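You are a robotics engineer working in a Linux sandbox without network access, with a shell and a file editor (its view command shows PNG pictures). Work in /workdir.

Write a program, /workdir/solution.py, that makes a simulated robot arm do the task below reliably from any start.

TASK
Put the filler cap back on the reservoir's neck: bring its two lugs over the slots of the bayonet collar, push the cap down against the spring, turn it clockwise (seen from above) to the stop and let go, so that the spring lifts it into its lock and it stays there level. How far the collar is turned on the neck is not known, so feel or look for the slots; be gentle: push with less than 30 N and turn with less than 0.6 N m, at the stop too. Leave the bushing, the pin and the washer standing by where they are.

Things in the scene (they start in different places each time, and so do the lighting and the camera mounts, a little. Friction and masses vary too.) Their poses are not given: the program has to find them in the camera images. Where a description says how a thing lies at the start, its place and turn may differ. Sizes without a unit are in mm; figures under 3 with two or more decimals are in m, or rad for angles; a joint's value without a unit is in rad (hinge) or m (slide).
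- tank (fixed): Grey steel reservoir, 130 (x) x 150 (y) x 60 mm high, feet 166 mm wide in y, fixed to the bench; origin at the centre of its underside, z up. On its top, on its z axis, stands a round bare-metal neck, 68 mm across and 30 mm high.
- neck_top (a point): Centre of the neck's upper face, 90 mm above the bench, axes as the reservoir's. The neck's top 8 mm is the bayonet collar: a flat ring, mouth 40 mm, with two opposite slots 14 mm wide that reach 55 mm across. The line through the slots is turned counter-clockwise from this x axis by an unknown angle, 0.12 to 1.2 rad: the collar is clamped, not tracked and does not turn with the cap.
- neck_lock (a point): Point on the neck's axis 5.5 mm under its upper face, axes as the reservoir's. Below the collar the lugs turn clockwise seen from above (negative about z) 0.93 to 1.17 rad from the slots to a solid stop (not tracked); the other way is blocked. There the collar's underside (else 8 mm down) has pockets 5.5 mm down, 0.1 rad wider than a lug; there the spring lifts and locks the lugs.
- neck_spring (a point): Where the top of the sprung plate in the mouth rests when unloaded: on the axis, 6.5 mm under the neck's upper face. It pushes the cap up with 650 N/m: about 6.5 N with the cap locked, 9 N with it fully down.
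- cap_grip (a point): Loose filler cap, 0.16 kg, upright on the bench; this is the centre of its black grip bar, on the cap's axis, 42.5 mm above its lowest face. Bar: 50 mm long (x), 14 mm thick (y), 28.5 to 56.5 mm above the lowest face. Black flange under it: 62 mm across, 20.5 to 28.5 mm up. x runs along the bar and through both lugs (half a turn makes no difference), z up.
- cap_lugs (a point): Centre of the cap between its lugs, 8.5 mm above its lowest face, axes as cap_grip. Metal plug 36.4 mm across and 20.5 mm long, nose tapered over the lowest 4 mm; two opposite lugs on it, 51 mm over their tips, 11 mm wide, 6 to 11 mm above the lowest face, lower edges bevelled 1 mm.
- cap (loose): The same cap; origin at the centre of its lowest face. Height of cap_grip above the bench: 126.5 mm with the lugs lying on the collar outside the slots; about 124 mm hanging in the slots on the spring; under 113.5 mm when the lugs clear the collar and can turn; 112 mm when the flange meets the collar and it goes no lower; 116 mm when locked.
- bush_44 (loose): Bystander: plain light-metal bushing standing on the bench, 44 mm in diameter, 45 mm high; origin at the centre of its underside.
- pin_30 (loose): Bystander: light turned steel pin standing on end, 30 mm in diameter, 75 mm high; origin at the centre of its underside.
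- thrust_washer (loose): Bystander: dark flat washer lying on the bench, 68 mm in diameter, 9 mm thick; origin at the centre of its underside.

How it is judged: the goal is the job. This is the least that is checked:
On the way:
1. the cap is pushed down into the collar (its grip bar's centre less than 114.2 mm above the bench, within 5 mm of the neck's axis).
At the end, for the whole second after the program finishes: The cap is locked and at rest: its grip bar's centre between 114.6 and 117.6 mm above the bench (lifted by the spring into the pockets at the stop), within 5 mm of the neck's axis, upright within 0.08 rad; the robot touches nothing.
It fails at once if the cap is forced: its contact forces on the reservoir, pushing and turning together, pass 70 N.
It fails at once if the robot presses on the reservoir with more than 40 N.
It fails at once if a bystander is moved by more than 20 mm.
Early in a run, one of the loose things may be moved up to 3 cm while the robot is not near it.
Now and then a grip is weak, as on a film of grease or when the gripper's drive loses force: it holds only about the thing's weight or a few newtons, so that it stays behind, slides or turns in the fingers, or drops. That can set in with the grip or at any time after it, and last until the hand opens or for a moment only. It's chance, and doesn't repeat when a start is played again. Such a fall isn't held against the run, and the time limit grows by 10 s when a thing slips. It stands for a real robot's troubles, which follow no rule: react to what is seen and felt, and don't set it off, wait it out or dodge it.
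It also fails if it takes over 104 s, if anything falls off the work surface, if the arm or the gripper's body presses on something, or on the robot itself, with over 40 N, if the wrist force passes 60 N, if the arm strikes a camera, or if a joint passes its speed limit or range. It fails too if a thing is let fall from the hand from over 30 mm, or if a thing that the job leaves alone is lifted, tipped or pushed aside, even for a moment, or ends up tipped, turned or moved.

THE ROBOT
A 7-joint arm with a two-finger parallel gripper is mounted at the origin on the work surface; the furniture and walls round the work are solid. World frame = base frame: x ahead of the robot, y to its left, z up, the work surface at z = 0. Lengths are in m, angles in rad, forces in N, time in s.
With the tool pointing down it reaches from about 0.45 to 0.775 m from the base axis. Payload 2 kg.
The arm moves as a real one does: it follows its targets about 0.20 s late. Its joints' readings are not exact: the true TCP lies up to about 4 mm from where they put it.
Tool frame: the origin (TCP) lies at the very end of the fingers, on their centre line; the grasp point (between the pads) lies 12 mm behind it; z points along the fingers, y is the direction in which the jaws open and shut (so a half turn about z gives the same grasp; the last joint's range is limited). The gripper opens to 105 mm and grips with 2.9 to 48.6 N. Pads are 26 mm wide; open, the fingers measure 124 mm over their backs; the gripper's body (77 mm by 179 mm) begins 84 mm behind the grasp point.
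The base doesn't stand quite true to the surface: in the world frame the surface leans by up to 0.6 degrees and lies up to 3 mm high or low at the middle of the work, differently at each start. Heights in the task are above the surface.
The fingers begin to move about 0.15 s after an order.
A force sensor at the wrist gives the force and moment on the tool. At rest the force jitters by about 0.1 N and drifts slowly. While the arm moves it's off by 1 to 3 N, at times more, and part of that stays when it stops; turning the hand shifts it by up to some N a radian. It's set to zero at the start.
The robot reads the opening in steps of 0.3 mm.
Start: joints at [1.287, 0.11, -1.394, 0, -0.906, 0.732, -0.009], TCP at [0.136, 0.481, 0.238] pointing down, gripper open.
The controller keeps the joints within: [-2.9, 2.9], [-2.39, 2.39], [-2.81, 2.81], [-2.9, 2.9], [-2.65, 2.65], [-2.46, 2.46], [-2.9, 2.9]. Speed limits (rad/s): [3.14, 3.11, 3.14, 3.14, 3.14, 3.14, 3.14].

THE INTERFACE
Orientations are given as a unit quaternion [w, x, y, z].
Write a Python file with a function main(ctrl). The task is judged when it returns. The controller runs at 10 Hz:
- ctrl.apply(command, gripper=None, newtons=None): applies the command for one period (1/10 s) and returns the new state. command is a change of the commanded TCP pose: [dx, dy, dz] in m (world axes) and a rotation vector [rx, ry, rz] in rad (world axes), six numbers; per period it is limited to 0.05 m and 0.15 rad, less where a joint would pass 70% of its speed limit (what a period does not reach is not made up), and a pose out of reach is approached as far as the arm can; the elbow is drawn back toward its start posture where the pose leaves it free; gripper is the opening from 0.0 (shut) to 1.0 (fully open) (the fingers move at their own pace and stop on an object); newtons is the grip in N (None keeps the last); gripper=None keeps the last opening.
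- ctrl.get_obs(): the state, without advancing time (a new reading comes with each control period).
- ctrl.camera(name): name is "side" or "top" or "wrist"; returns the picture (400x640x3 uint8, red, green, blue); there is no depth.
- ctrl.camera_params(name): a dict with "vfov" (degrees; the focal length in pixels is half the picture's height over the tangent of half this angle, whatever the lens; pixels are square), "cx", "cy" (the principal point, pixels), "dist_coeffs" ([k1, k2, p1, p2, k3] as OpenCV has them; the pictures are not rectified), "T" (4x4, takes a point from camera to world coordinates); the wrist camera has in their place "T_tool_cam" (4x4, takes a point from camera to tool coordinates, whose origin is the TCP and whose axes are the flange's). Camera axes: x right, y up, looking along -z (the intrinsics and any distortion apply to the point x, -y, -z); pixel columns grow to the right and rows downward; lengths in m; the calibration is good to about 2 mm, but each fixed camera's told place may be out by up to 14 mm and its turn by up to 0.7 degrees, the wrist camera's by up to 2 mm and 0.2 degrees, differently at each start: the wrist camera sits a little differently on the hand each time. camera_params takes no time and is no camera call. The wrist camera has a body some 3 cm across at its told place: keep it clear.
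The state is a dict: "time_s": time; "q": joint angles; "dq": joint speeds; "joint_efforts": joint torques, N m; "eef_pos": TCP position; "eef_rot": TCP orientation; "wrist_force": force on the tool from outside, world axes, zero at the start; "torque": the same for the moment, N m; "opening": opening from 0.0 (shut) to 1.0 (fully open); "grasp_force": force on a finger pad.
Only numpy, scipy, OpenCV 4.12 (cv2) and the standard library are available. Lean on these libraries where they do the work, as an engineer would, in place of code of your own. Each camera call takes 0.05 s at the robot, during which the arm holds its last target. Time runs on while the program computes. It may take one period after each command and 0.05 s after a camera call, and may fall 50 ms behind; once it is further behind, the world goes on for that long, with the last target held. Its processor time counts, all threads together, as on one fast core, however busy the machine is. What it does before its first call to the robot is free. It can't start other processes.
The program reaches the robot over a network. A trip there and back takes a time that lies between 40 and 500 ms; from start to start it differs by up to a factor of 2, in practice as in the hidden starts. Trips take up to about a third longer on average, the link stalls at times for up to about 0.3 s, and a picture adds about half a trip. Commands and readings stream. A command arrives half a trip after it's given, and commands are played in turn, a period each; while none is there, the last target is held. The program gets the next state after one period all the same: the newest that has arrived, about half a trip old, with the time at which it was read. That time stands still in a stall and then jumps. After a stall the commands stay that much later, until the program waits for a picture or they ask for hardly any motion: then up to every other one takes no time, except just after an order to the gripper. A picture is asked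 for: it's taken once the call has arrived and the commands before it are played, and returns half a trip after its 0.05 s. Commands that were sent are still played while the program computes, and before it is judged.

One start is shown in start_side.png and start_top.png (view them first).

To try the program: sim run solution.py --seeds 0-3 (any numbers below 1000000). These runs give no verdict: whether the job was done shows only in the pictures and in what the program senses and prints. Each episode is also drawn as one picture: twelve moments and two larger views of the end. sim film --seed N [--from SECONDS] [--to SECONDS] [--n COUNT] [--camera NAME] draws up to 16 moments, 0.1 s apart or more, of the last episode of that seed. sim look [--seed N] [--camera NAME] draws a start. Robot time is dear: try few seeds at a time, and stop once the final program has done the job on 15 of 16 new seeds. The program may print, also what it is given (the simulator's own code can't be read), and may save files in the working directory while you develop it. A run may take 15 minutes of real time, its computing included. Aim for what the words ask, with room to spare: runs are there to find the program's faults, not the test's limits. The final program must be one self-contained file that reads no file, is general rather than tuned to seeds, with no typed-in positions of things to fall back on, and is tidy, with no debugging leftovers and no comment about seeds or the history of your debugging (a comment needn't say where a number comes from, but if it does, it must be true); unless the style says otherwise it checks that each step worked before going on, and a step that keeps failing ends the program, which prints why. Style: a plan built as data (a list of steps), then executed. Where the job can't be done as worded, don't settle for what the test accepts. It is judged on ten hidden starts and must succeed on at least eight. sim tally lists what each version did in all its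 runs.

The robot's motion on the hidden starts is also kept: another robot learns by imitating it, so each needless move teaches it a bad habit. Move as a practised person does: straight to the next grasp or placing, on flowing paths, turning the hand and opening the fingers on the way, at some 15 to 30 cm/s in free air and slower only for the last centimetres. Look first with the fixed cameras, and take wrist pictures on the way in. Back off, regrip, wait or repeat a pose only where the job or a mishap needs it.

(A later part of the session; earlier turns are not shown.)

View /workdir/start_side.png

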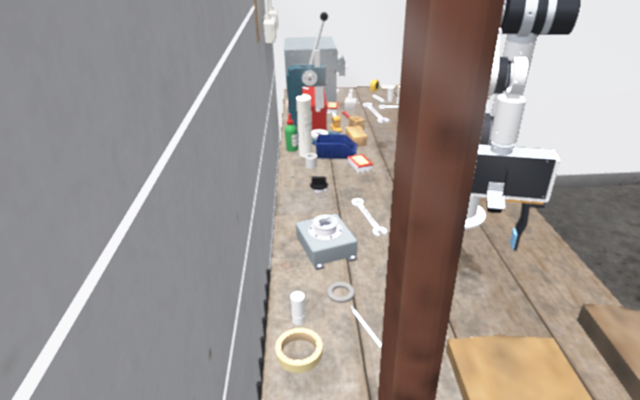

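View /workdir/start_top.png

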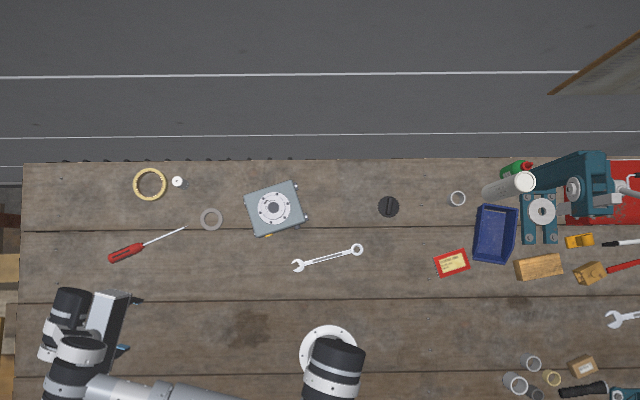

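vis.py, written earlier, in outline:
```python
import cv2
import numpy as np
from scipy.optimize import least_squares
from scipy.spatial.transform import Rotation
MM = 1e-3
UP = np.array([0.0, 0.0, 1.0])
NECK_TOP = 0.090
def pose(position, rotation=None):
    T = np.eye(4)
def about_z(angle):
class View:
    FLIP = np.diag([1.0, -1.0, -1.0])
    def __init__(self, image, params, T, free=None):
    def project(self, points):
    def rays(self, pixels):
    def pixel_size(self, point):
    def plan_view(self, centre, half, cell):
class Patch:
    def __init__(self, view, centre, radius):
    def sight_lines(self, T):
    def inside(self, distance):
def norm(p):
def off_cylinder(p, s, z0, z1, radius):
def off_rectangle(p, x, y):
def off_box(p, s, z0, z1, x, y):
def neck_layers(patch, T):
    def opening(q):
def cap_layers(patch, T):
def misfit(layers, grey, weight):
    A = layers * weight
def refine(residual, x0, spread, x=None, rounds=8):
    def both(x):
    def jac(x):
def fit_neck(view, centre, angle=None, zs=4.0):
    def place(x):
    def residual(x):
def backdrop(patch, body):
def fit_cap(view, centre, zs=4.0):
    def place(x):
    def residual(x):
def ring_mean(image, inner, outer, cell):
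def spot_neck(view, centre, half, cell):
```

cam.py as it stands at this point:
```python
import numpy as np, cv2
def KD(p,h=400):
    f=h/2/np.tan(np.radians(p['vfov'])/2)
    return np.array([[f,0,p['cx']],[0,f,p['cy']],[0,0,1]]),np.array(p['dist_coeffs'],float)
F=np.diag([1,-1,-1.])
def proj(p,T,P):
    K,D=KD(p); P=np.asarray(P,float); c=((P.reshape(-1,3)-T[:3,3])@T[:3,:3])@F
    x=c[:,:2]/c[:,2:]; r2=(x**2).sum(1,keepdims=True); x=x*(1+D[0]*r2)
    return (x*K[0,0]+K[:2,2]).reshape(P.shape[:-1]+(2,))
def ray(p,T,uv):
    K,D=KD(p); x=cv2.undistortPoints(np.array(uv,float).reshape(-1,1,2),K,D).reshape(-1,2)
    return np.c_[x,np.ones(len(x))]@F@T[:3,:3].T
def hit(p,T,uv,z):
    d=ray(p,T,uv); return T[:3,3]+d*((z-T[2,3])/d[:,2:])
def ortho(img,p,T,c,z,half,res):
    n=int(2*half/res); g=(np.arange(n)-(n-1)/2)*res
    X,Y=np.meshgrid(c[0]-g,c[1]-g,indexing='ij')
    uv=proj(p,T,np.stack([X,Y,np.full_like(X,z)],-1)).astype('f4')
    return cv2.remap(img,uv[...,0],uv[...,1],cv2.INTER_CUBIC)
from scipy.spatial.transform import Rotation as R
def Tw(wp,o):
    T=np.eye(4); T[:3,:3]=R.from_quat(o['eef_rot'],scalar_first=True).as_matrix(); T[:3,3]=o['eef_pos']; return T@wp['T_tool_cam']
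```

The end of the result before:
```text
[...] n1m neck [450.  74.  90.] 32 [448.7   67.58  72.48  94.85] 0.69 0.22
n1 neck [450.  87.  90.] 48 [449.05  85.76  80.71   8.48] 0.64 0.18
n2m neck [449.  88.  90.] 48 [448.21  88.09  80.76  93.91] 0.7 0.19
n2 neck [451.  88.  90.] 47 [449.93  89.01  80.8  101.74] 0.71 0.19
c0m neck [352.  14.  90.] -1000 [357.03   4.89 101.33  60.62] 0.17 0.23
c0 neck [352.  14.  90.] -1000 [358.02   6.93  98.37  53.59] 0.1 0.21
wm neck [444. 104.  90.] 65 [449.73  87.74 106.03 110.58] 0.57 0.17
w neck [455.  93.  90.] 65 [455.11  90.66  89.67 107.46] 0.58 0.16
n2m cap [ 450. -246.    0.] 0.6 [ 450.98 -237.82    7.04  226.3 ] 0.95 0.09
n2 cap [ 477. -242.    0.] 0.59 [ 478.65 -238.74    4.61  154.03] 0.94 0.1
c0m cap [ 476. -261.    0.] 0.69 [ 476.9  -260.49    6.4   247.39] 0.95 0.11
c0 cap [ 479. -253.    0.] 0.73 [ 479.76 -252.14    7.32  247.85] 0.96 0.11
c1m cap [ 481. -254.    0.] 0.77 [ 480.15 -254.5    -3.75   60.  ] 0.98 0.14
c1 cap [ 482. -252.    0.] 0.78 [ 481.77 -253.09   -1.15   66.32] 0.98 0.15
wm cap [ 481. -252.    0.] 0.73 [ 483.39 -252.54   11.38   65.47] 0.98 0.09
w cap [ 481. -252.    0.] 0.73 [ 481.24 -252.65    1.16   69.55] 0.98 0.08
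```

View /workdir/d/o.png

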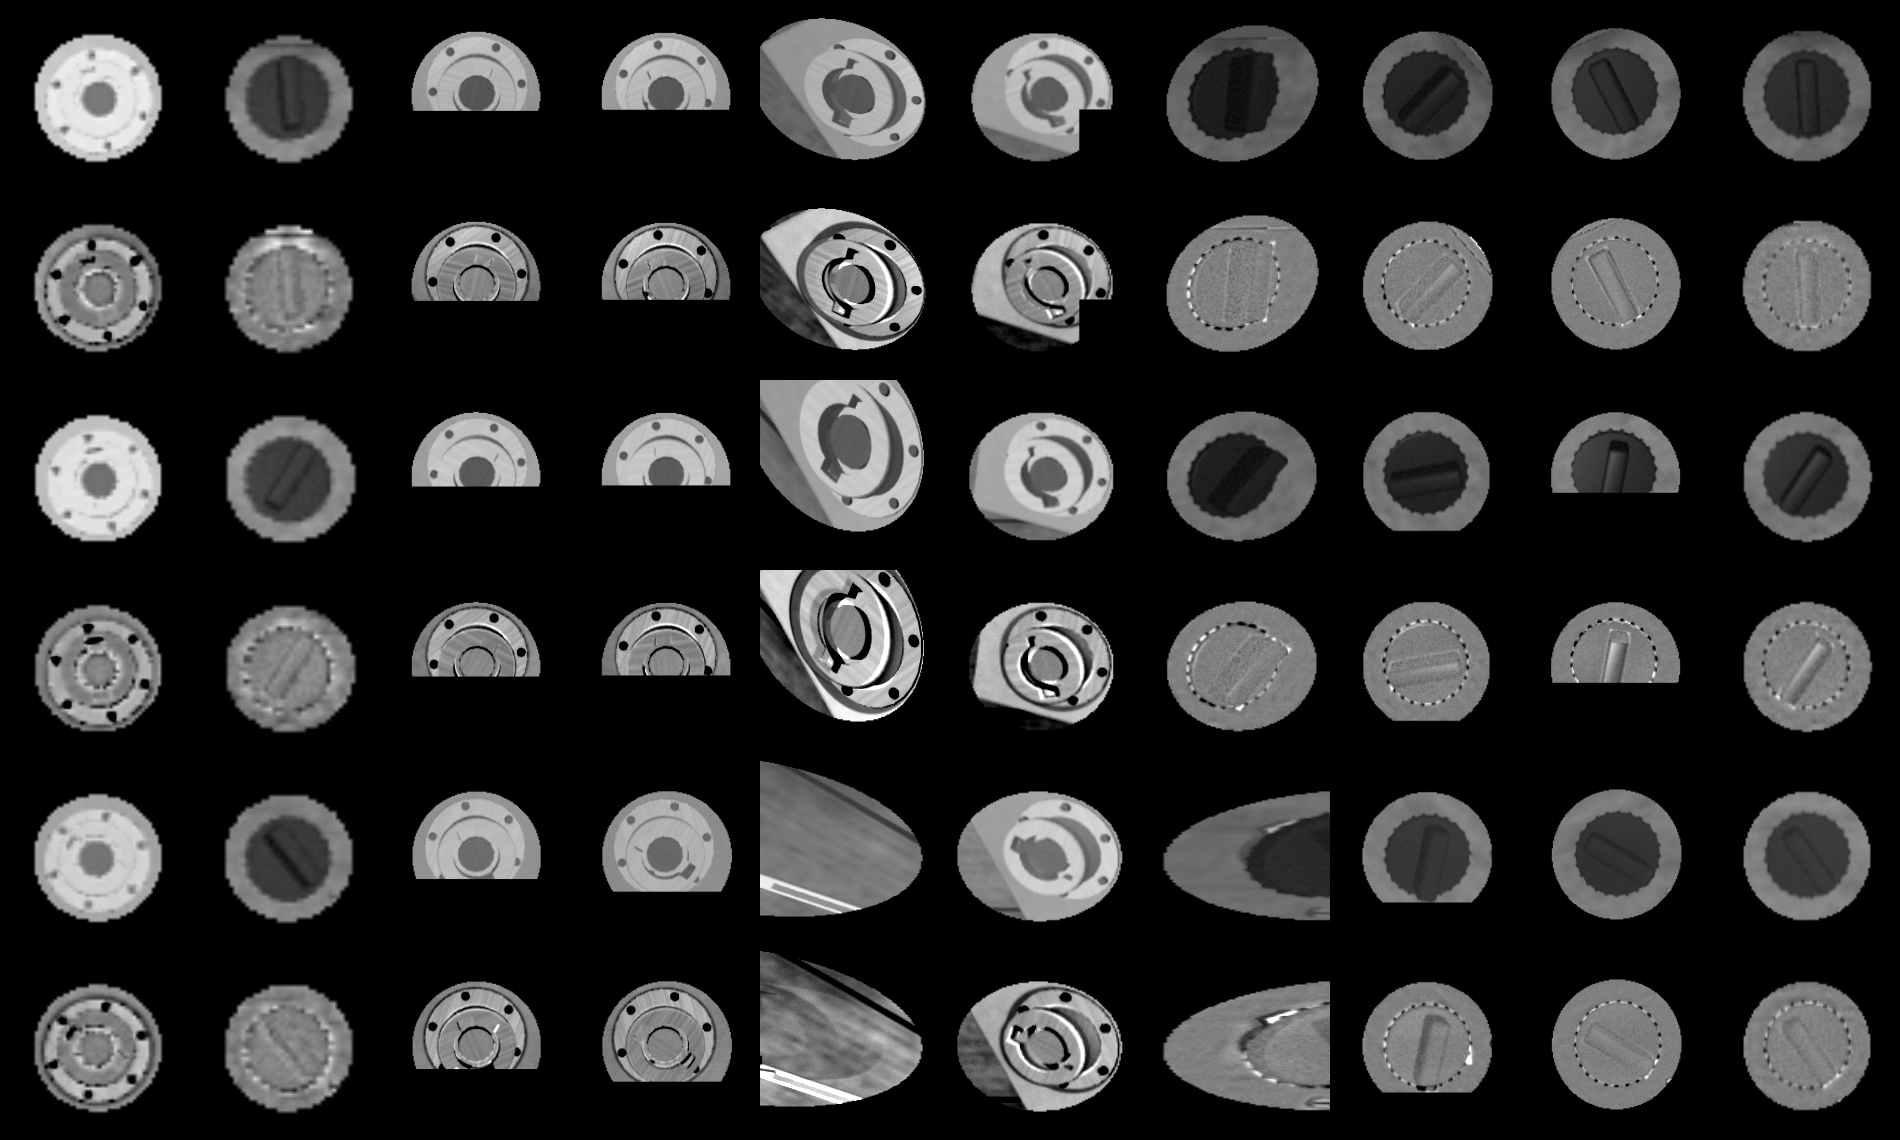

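```bash
cd /workdir; cat > cal.py <<'E'
import pickle,glob,time
from vis import *
from cam import Tw
np.set_printoptions(precision=2,suppress=True,linewidth=160)
free=np.ones((400,640),bool); free[253:,200:430]=0; free[345:]=0; free[234:,250:284]=0; free[234:,346:380]=0
names='plate platez cav floor fl flz rim bolt boltr boltz'.split()
g0=np.array([16,6.5,29,26,47,26,33.6,41,3.8,23.])
def layers(patch,T,g,ph):
    G=dict(zip(names,g))
    p, s, _ = patch.sight_lines(T)
    r = norm(p)
    def opening(q):
        return np.minimum(norm(q) - 20, off_rectangle(q, 27.5, 7))
    mouth = patch.inside(opening(p))
    plate = mouth * patch.inside(norm(p - G['platez'] * s) - G['plate'])
    d8=opening(p - 8 * s)
    floor = patch.inside(np.maximum(d8, norm(p - G['floor'] * s) - G['cav']))
    deep = patch.inside(d8)
    wall = (mouth - plate) * (1 - deep)
    wall2 = (mouth - plate) * (deep - floor)
    top = patch.inside(r - G['rim'])
    side = patch.inside(off_cylinder(p, s, -G['flz'], 0, 34))
    body=np.maximum(side,patch.inside(norm(p - G['flz'] * s)-G['fl']))
    q=p-G['boltz']*s; a=(np.arctan2(q[1],q[0])-ph+np.pi/6)%(np.pi/3)-np.pi/6
    bolt=(1-side)*patch.inside(np.hypot(norm(q)-G['bolt'],a*G['bolt'])-G['boltr'])
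    side = side - top
    return np.array([body, plate, wall, wall2, side, side * p[0] / 34, side * p[1] / 34, bolt, body - top])
init=[[421,93,88,33],[445,99,88,9],[452,89,88,107]]
V=[]
for i,f in enumerate(sorted(glob.glob('d/p1_*'))):
    d=pickle.load(open(f,'rb')); P={p[0]:p for p in d['P']}; wp=d['wp']
    for t in ('n1','n2','c0','w'):
        if i==2 and t=='c0': continue
        v=View(P[t][1],wp,Tw(wp,P[t][2]),free)
        n,s=spot_neck(v,np.array(init[i][:3])*MM,.02,.001); n[2]=.088
        p=Patch(v,n-0.018*UP,0.056)
        V.append([i,t,p,np.r_[n[:2]/MM]])
def res(v,g,x,full=False):
    L=layers(v[2],pose(x[:3]*MM,about_z(x[3]/100)),g,x[4]/100)
    if len(v)<5: return misfit(np.vstack([L,1-L[:1]]),v[2].grey,1)[0]
    return misfit(L,v[2].grey-v[4]*(1-L[0]),1)[0]
ph=[]
for i in range(3):
    v=[v for v in V if v[0]==i][1]
    ph.append(min(range(0,105,5),key=lambda a:np.sum(res(v,g0,np.r_[v[3],88,init[i][3],a])**2)))
X=np.r_[g0,np.array([[88,init[i][3],ph[i]] for i in range(3)]).ravel(),np.array([v[3] for v in V]).ravel()]
ng=len(g0)
def xv(X,j): return np.r_[X[ng+9+2*j:ng+11+2*j],X[ng+3*V[j][0]:ng+3*V[j][0]+3]]
f=lambda X:np.concatenate([res(v,X[:ng],xv(X,j)) for j,v in enumerate(V)])
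for k in range(3):
    for j,v in enumerate(V):
        x=xv(X,j); b=backdrop(v[2],layers(v[2],pose(x[:3]*MM,about_z(x[3]/100)),X[:ng],x[4]/100)[0]); v[4:]=[b]
    X=least_squares(f,X,lambda X:(lambda r:np.array([(f(X+.05*e)-r)/.05 for e in np.eye(len(X))]).T)(f(X)),loss='soft_l1',f_scale=15,max_nfev=8).x
    print(dict(zip(names,X[:ng].round(2).tolist())))
out=[]
for j,v in enumerate(V):
    r=res(v,X[:ng],xv(X,j)); print(v[:2],xv(X,j),r.std()); p=v[2]
    c=np.zeros(p.mask.shape,'f4'); c[p.mask]=128+3*r; out.append(cv2.resize(c,(420,420)))
out.append(out[0]*0)
cv2.imwrite('d/o.png',np.vstack([np.hstack(out[i:i+4]) for i in (0,4,8)]).clip(0,255).astype('u1'))
E
OMP_NUM_THREADS=1 python cal.py
```

View /workdir/d/o.png

```text
{'plate': 16.44, 'platez': 9.63, 'cav': 28.04, 'floor': 27.91, 'fl': 47.14, 'flz': 23.98, 'rim': 34.24, 'bolt': 41.82, 'boltr': 4.07, 'boltz': 26.03}
{'plate': 16.48, 'platez': 9.71, 'cav': 28.05, 'floor': 27.92, 'fl': 47.42, 'flz': 24.43, 'rim': 34.28, 'bolt': 41.9, 'boltr': 4.09, 'boltz': 26.1}
{'plate': 16.47, 'platez': 9.68, 'cav': 28.05, 'floor': 27.9, 'fl': 47.35, 'flz': 24.31, 'rim': 34.27, 'bolt': 41.89, 'boltr': 4.08, 'boltz': 26.08}
[0, 'n1'] [421.34  91.44  87.75  35.72  86.23] 8.853436125102002
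[0, 'n2'] [421.24  93.89  87.75  35.72  86.23] 9.999897655968564
[0, 'c0'] [422.5   94.62  87.75  35.72  86.23] 11.050083333099675
[0, 'w'] [423.2   97.    87.75  35.72  86.23] 9.652778139253648
[1, 'n1'] [444.06  98.38  83.5   11.72  10.41] 8.817173505882932
[1, 'n2'] [443.71 100.92  83.5   11.72  10.41] 9.180250241609631
[1, 'c0'] [446.78 101.66  83.5   11.72  10.41] 12.945677209081275
[1, 'w'] [447.24 103.19  83.5   11.72  10.41] 10.713886129438968
[2, 'n1'] [449.5   86.24  82.76 101.52  85.53] 7.763860986845814
[2, 'n2'] [450.43  88.97  82.76 101.52  85.53] 6.549993535353734
[2, 'w'] [453.98  93.73  82.76 101.52  85.53] 10.495704438615004
```

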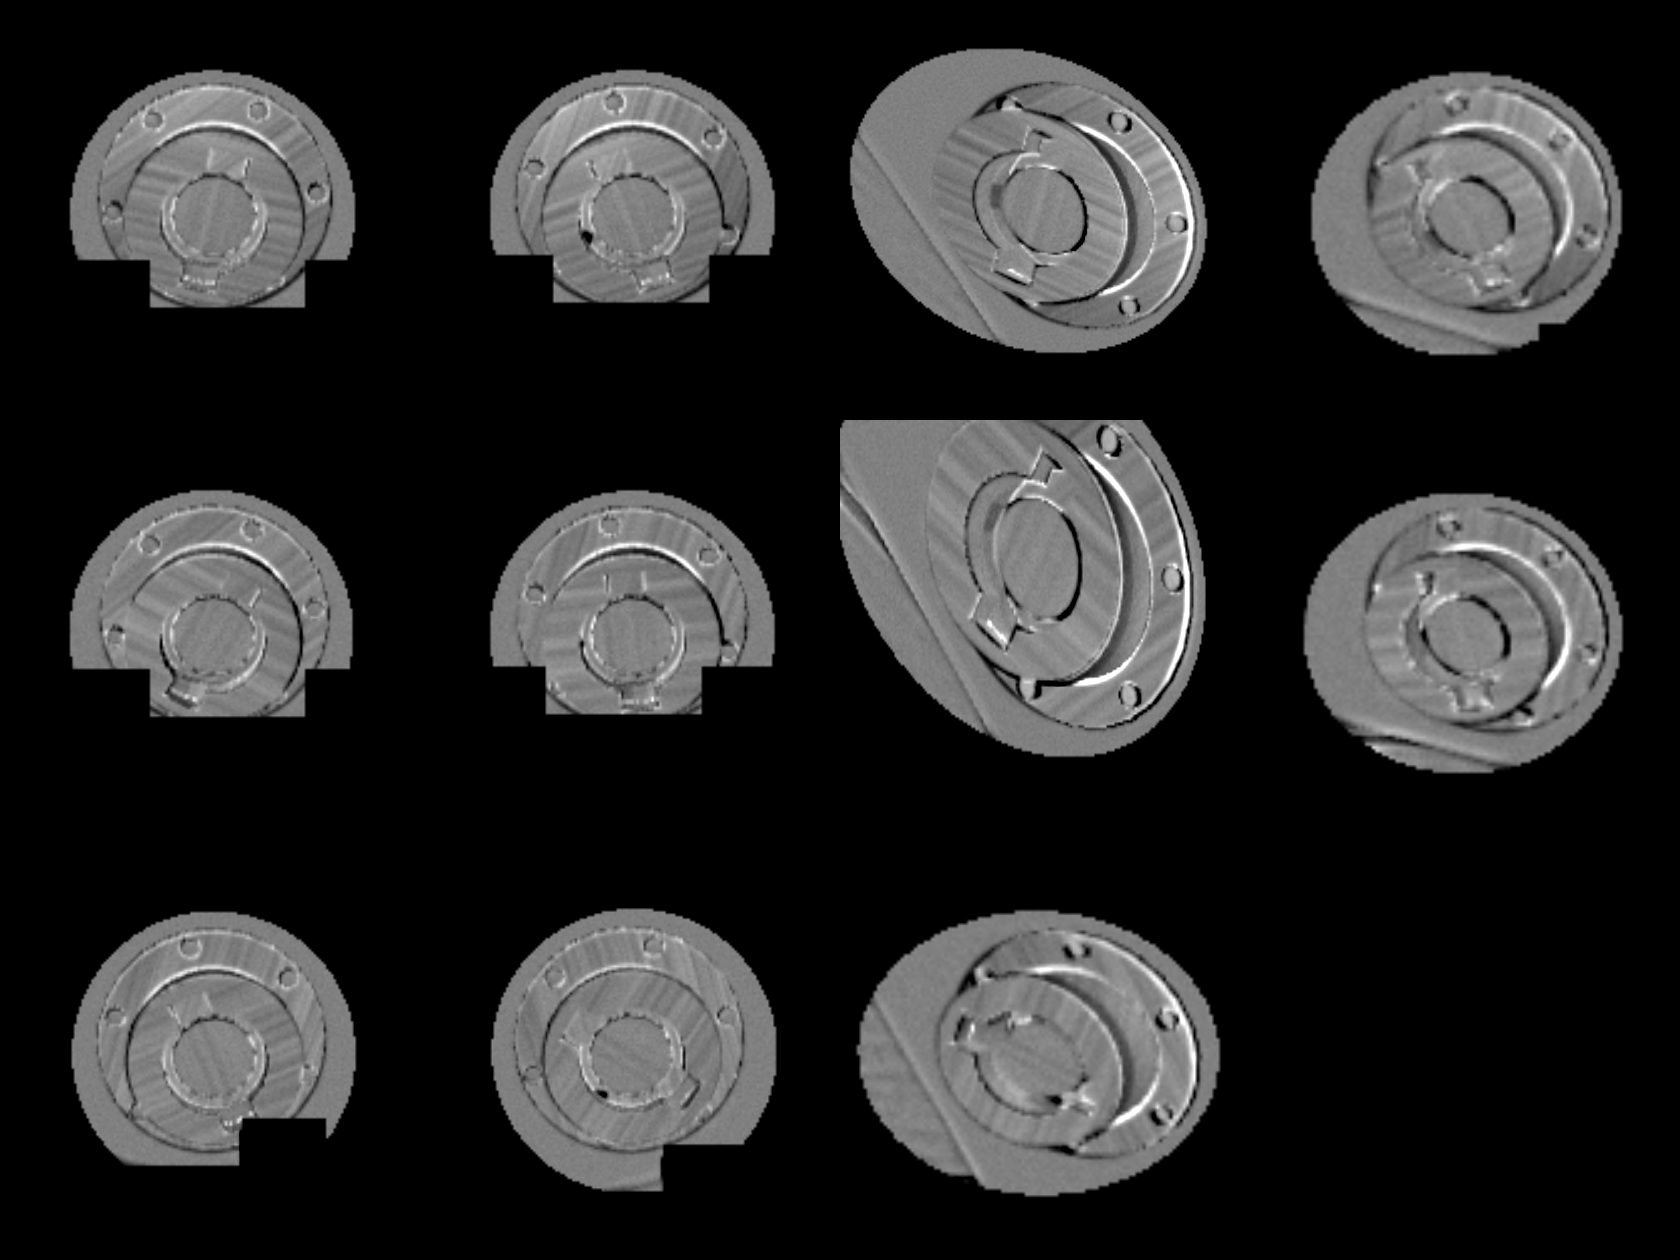

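```bash
cd /workdir; python - <<'E'
s=open('cal.py').read()
s=s.replace("names='plate platez cav floor fl flz rim bolt boltr boltz'.split()","names='plate platez cav floor fl flz rim bolt boltr boltz platet low colz blur mouth'.split()")
s=s.replace("g0=np.array([16,6.5,29,26,47,26,33.6,41,3.8,23.])","g0=np.array([16,6.5,28,27,48,27,33.6,41,3.8,25.,3,32,8,13,20])")
s=s.replace("    r = norm(p)\n","    r = norm(p)\n    patch.inside=lambda d:0.5-0.5*np.tanh(d*G['blur']/10/patch.blur)\n")
s=s.replace("norm(q) - 20,","norm(q) - G['mouth'],")
s=s.replace("    d8=","    ptop=plate\n    plate=mouth*patch.inside(off_cylinder(p,s,-G['platez']-G['platet'],-G['platez'],G['plate']))\n    d8=")
s=s.replace("side = patch.inside(off_cylinder(p, s, -G['flz'], 0, 34))","col=patch.inside(off_cylinder(p, s, -G['colz'], 0, 34));side = np.maximum(col,patch.inside(off_cylinder(p, s, -G['flz'], 0, G['low'])))")
s=s.replace("body=np.maximum(side,patch.inside(norm(p - G['flz'] * s)-G['fl']))","ft=np.maximum(side,patch.inside(norm(p - G['flz'] * s)-G['fl']));body=np.maximum(side,patch.inside(off_cylinder(p,s,-30,-G['flz'],G['fl'])))")
s=s.replace("bolt, body - top])","bolt, body - top,plate-ptop,body-ft,col-top])")
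s=s.replace("f=lambda X:np.concatenate([res(v,X[:ng],xv(X,j)) for j,v in enumerate(V)])","f=lambda X:np.concatenate([res(v,X[:ng],xv(X,j)) for j,v in enumerate(V)]+[np.full(3000,100*(X[ng-1]-20))])")
s=s.replace("max_nfev=8","max_nfev=12,x_scale=1.")
open('cal.py','w').write(s)
E
OMP_NUM_THREADS=1 python cal.py
```

View /workdir/d/o.png

```text
{'plate': 15.69, 'platez': 7.24, 'cav': 27.66, 'floor': 27.14, 'fl': 46.5, 'flz': 27.2, 'rim': 33.22, 'bolt': 40.99, 'boltr': 4.02, 'boltz': 25.19, 'platet': 3.12, 'low': 31.36, 'colz': 1.32, 'blur': 16.68, 'mouth': 20.0}
{'plate': 15.7, 'platez': 7.23, 'cav': 27.66, 'floor': 27.13, 'fl': 46.53, 'flz': 27.22, 'rim': 33.25, 'bolt': 41.0, 'boltr': 4.02, 'boltz': 25.17, 'platet': 3.11, 'low': 31.35, 'colz': 1.3, 'blur': 16.56, 'mouth': 20.0}
{'plate': 15.7, 'platez': 7.23, 'cav': 27.66, 'floor': 27.13, 'fl': 46.53, 'flz': 27.22, 'rim': 33.25, 'bolt': 41.0, 'boltr': 4.02, 'boltz': 25.17, 'platet': 3.11, 'low': 31.35, 'colz': 1.3, 'blur': 16.56, 'mouth': 20.0}
[0, 'n1'] [423.28  92.53  93.15  35.57  86.43] 5.941790173429818
[0, 'n2'] [423.49  93.84  93.15  35.57  86.43] 7.133661155217996
[0, 'c0'] [425.05  91.83  93.15  35.57  86.43] 6.812928757287316
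[0, 'w'] [425.31  94.19  93.15  35.57  86.43] 6.493838576291344
[1, 'n1'] [445.98  99.41  88.78  11.64  10.58] 6.013503597297953
[1, 'n2'] [445.96 100.87  88.78  11.64  10.58] 6.109057710105193
[1, 'c0'] [448.66  98.38  88.78  11.64  10.58] 8.070849361593476
[1, 'w'] [448.89 100.08  88.78  11.64  10.58] 7.063670872408288
[2, 'n1'] [451.2   87.91  89.31 101.28  85.82] 5.668346422093585
[2, 'n2'] [452.46  89.36  89.31 101.28  85.82] 5.090257012612328
[2, 'w'] [455.69  88.53  89.31 101.28  85.82] 7.327762597453713
```

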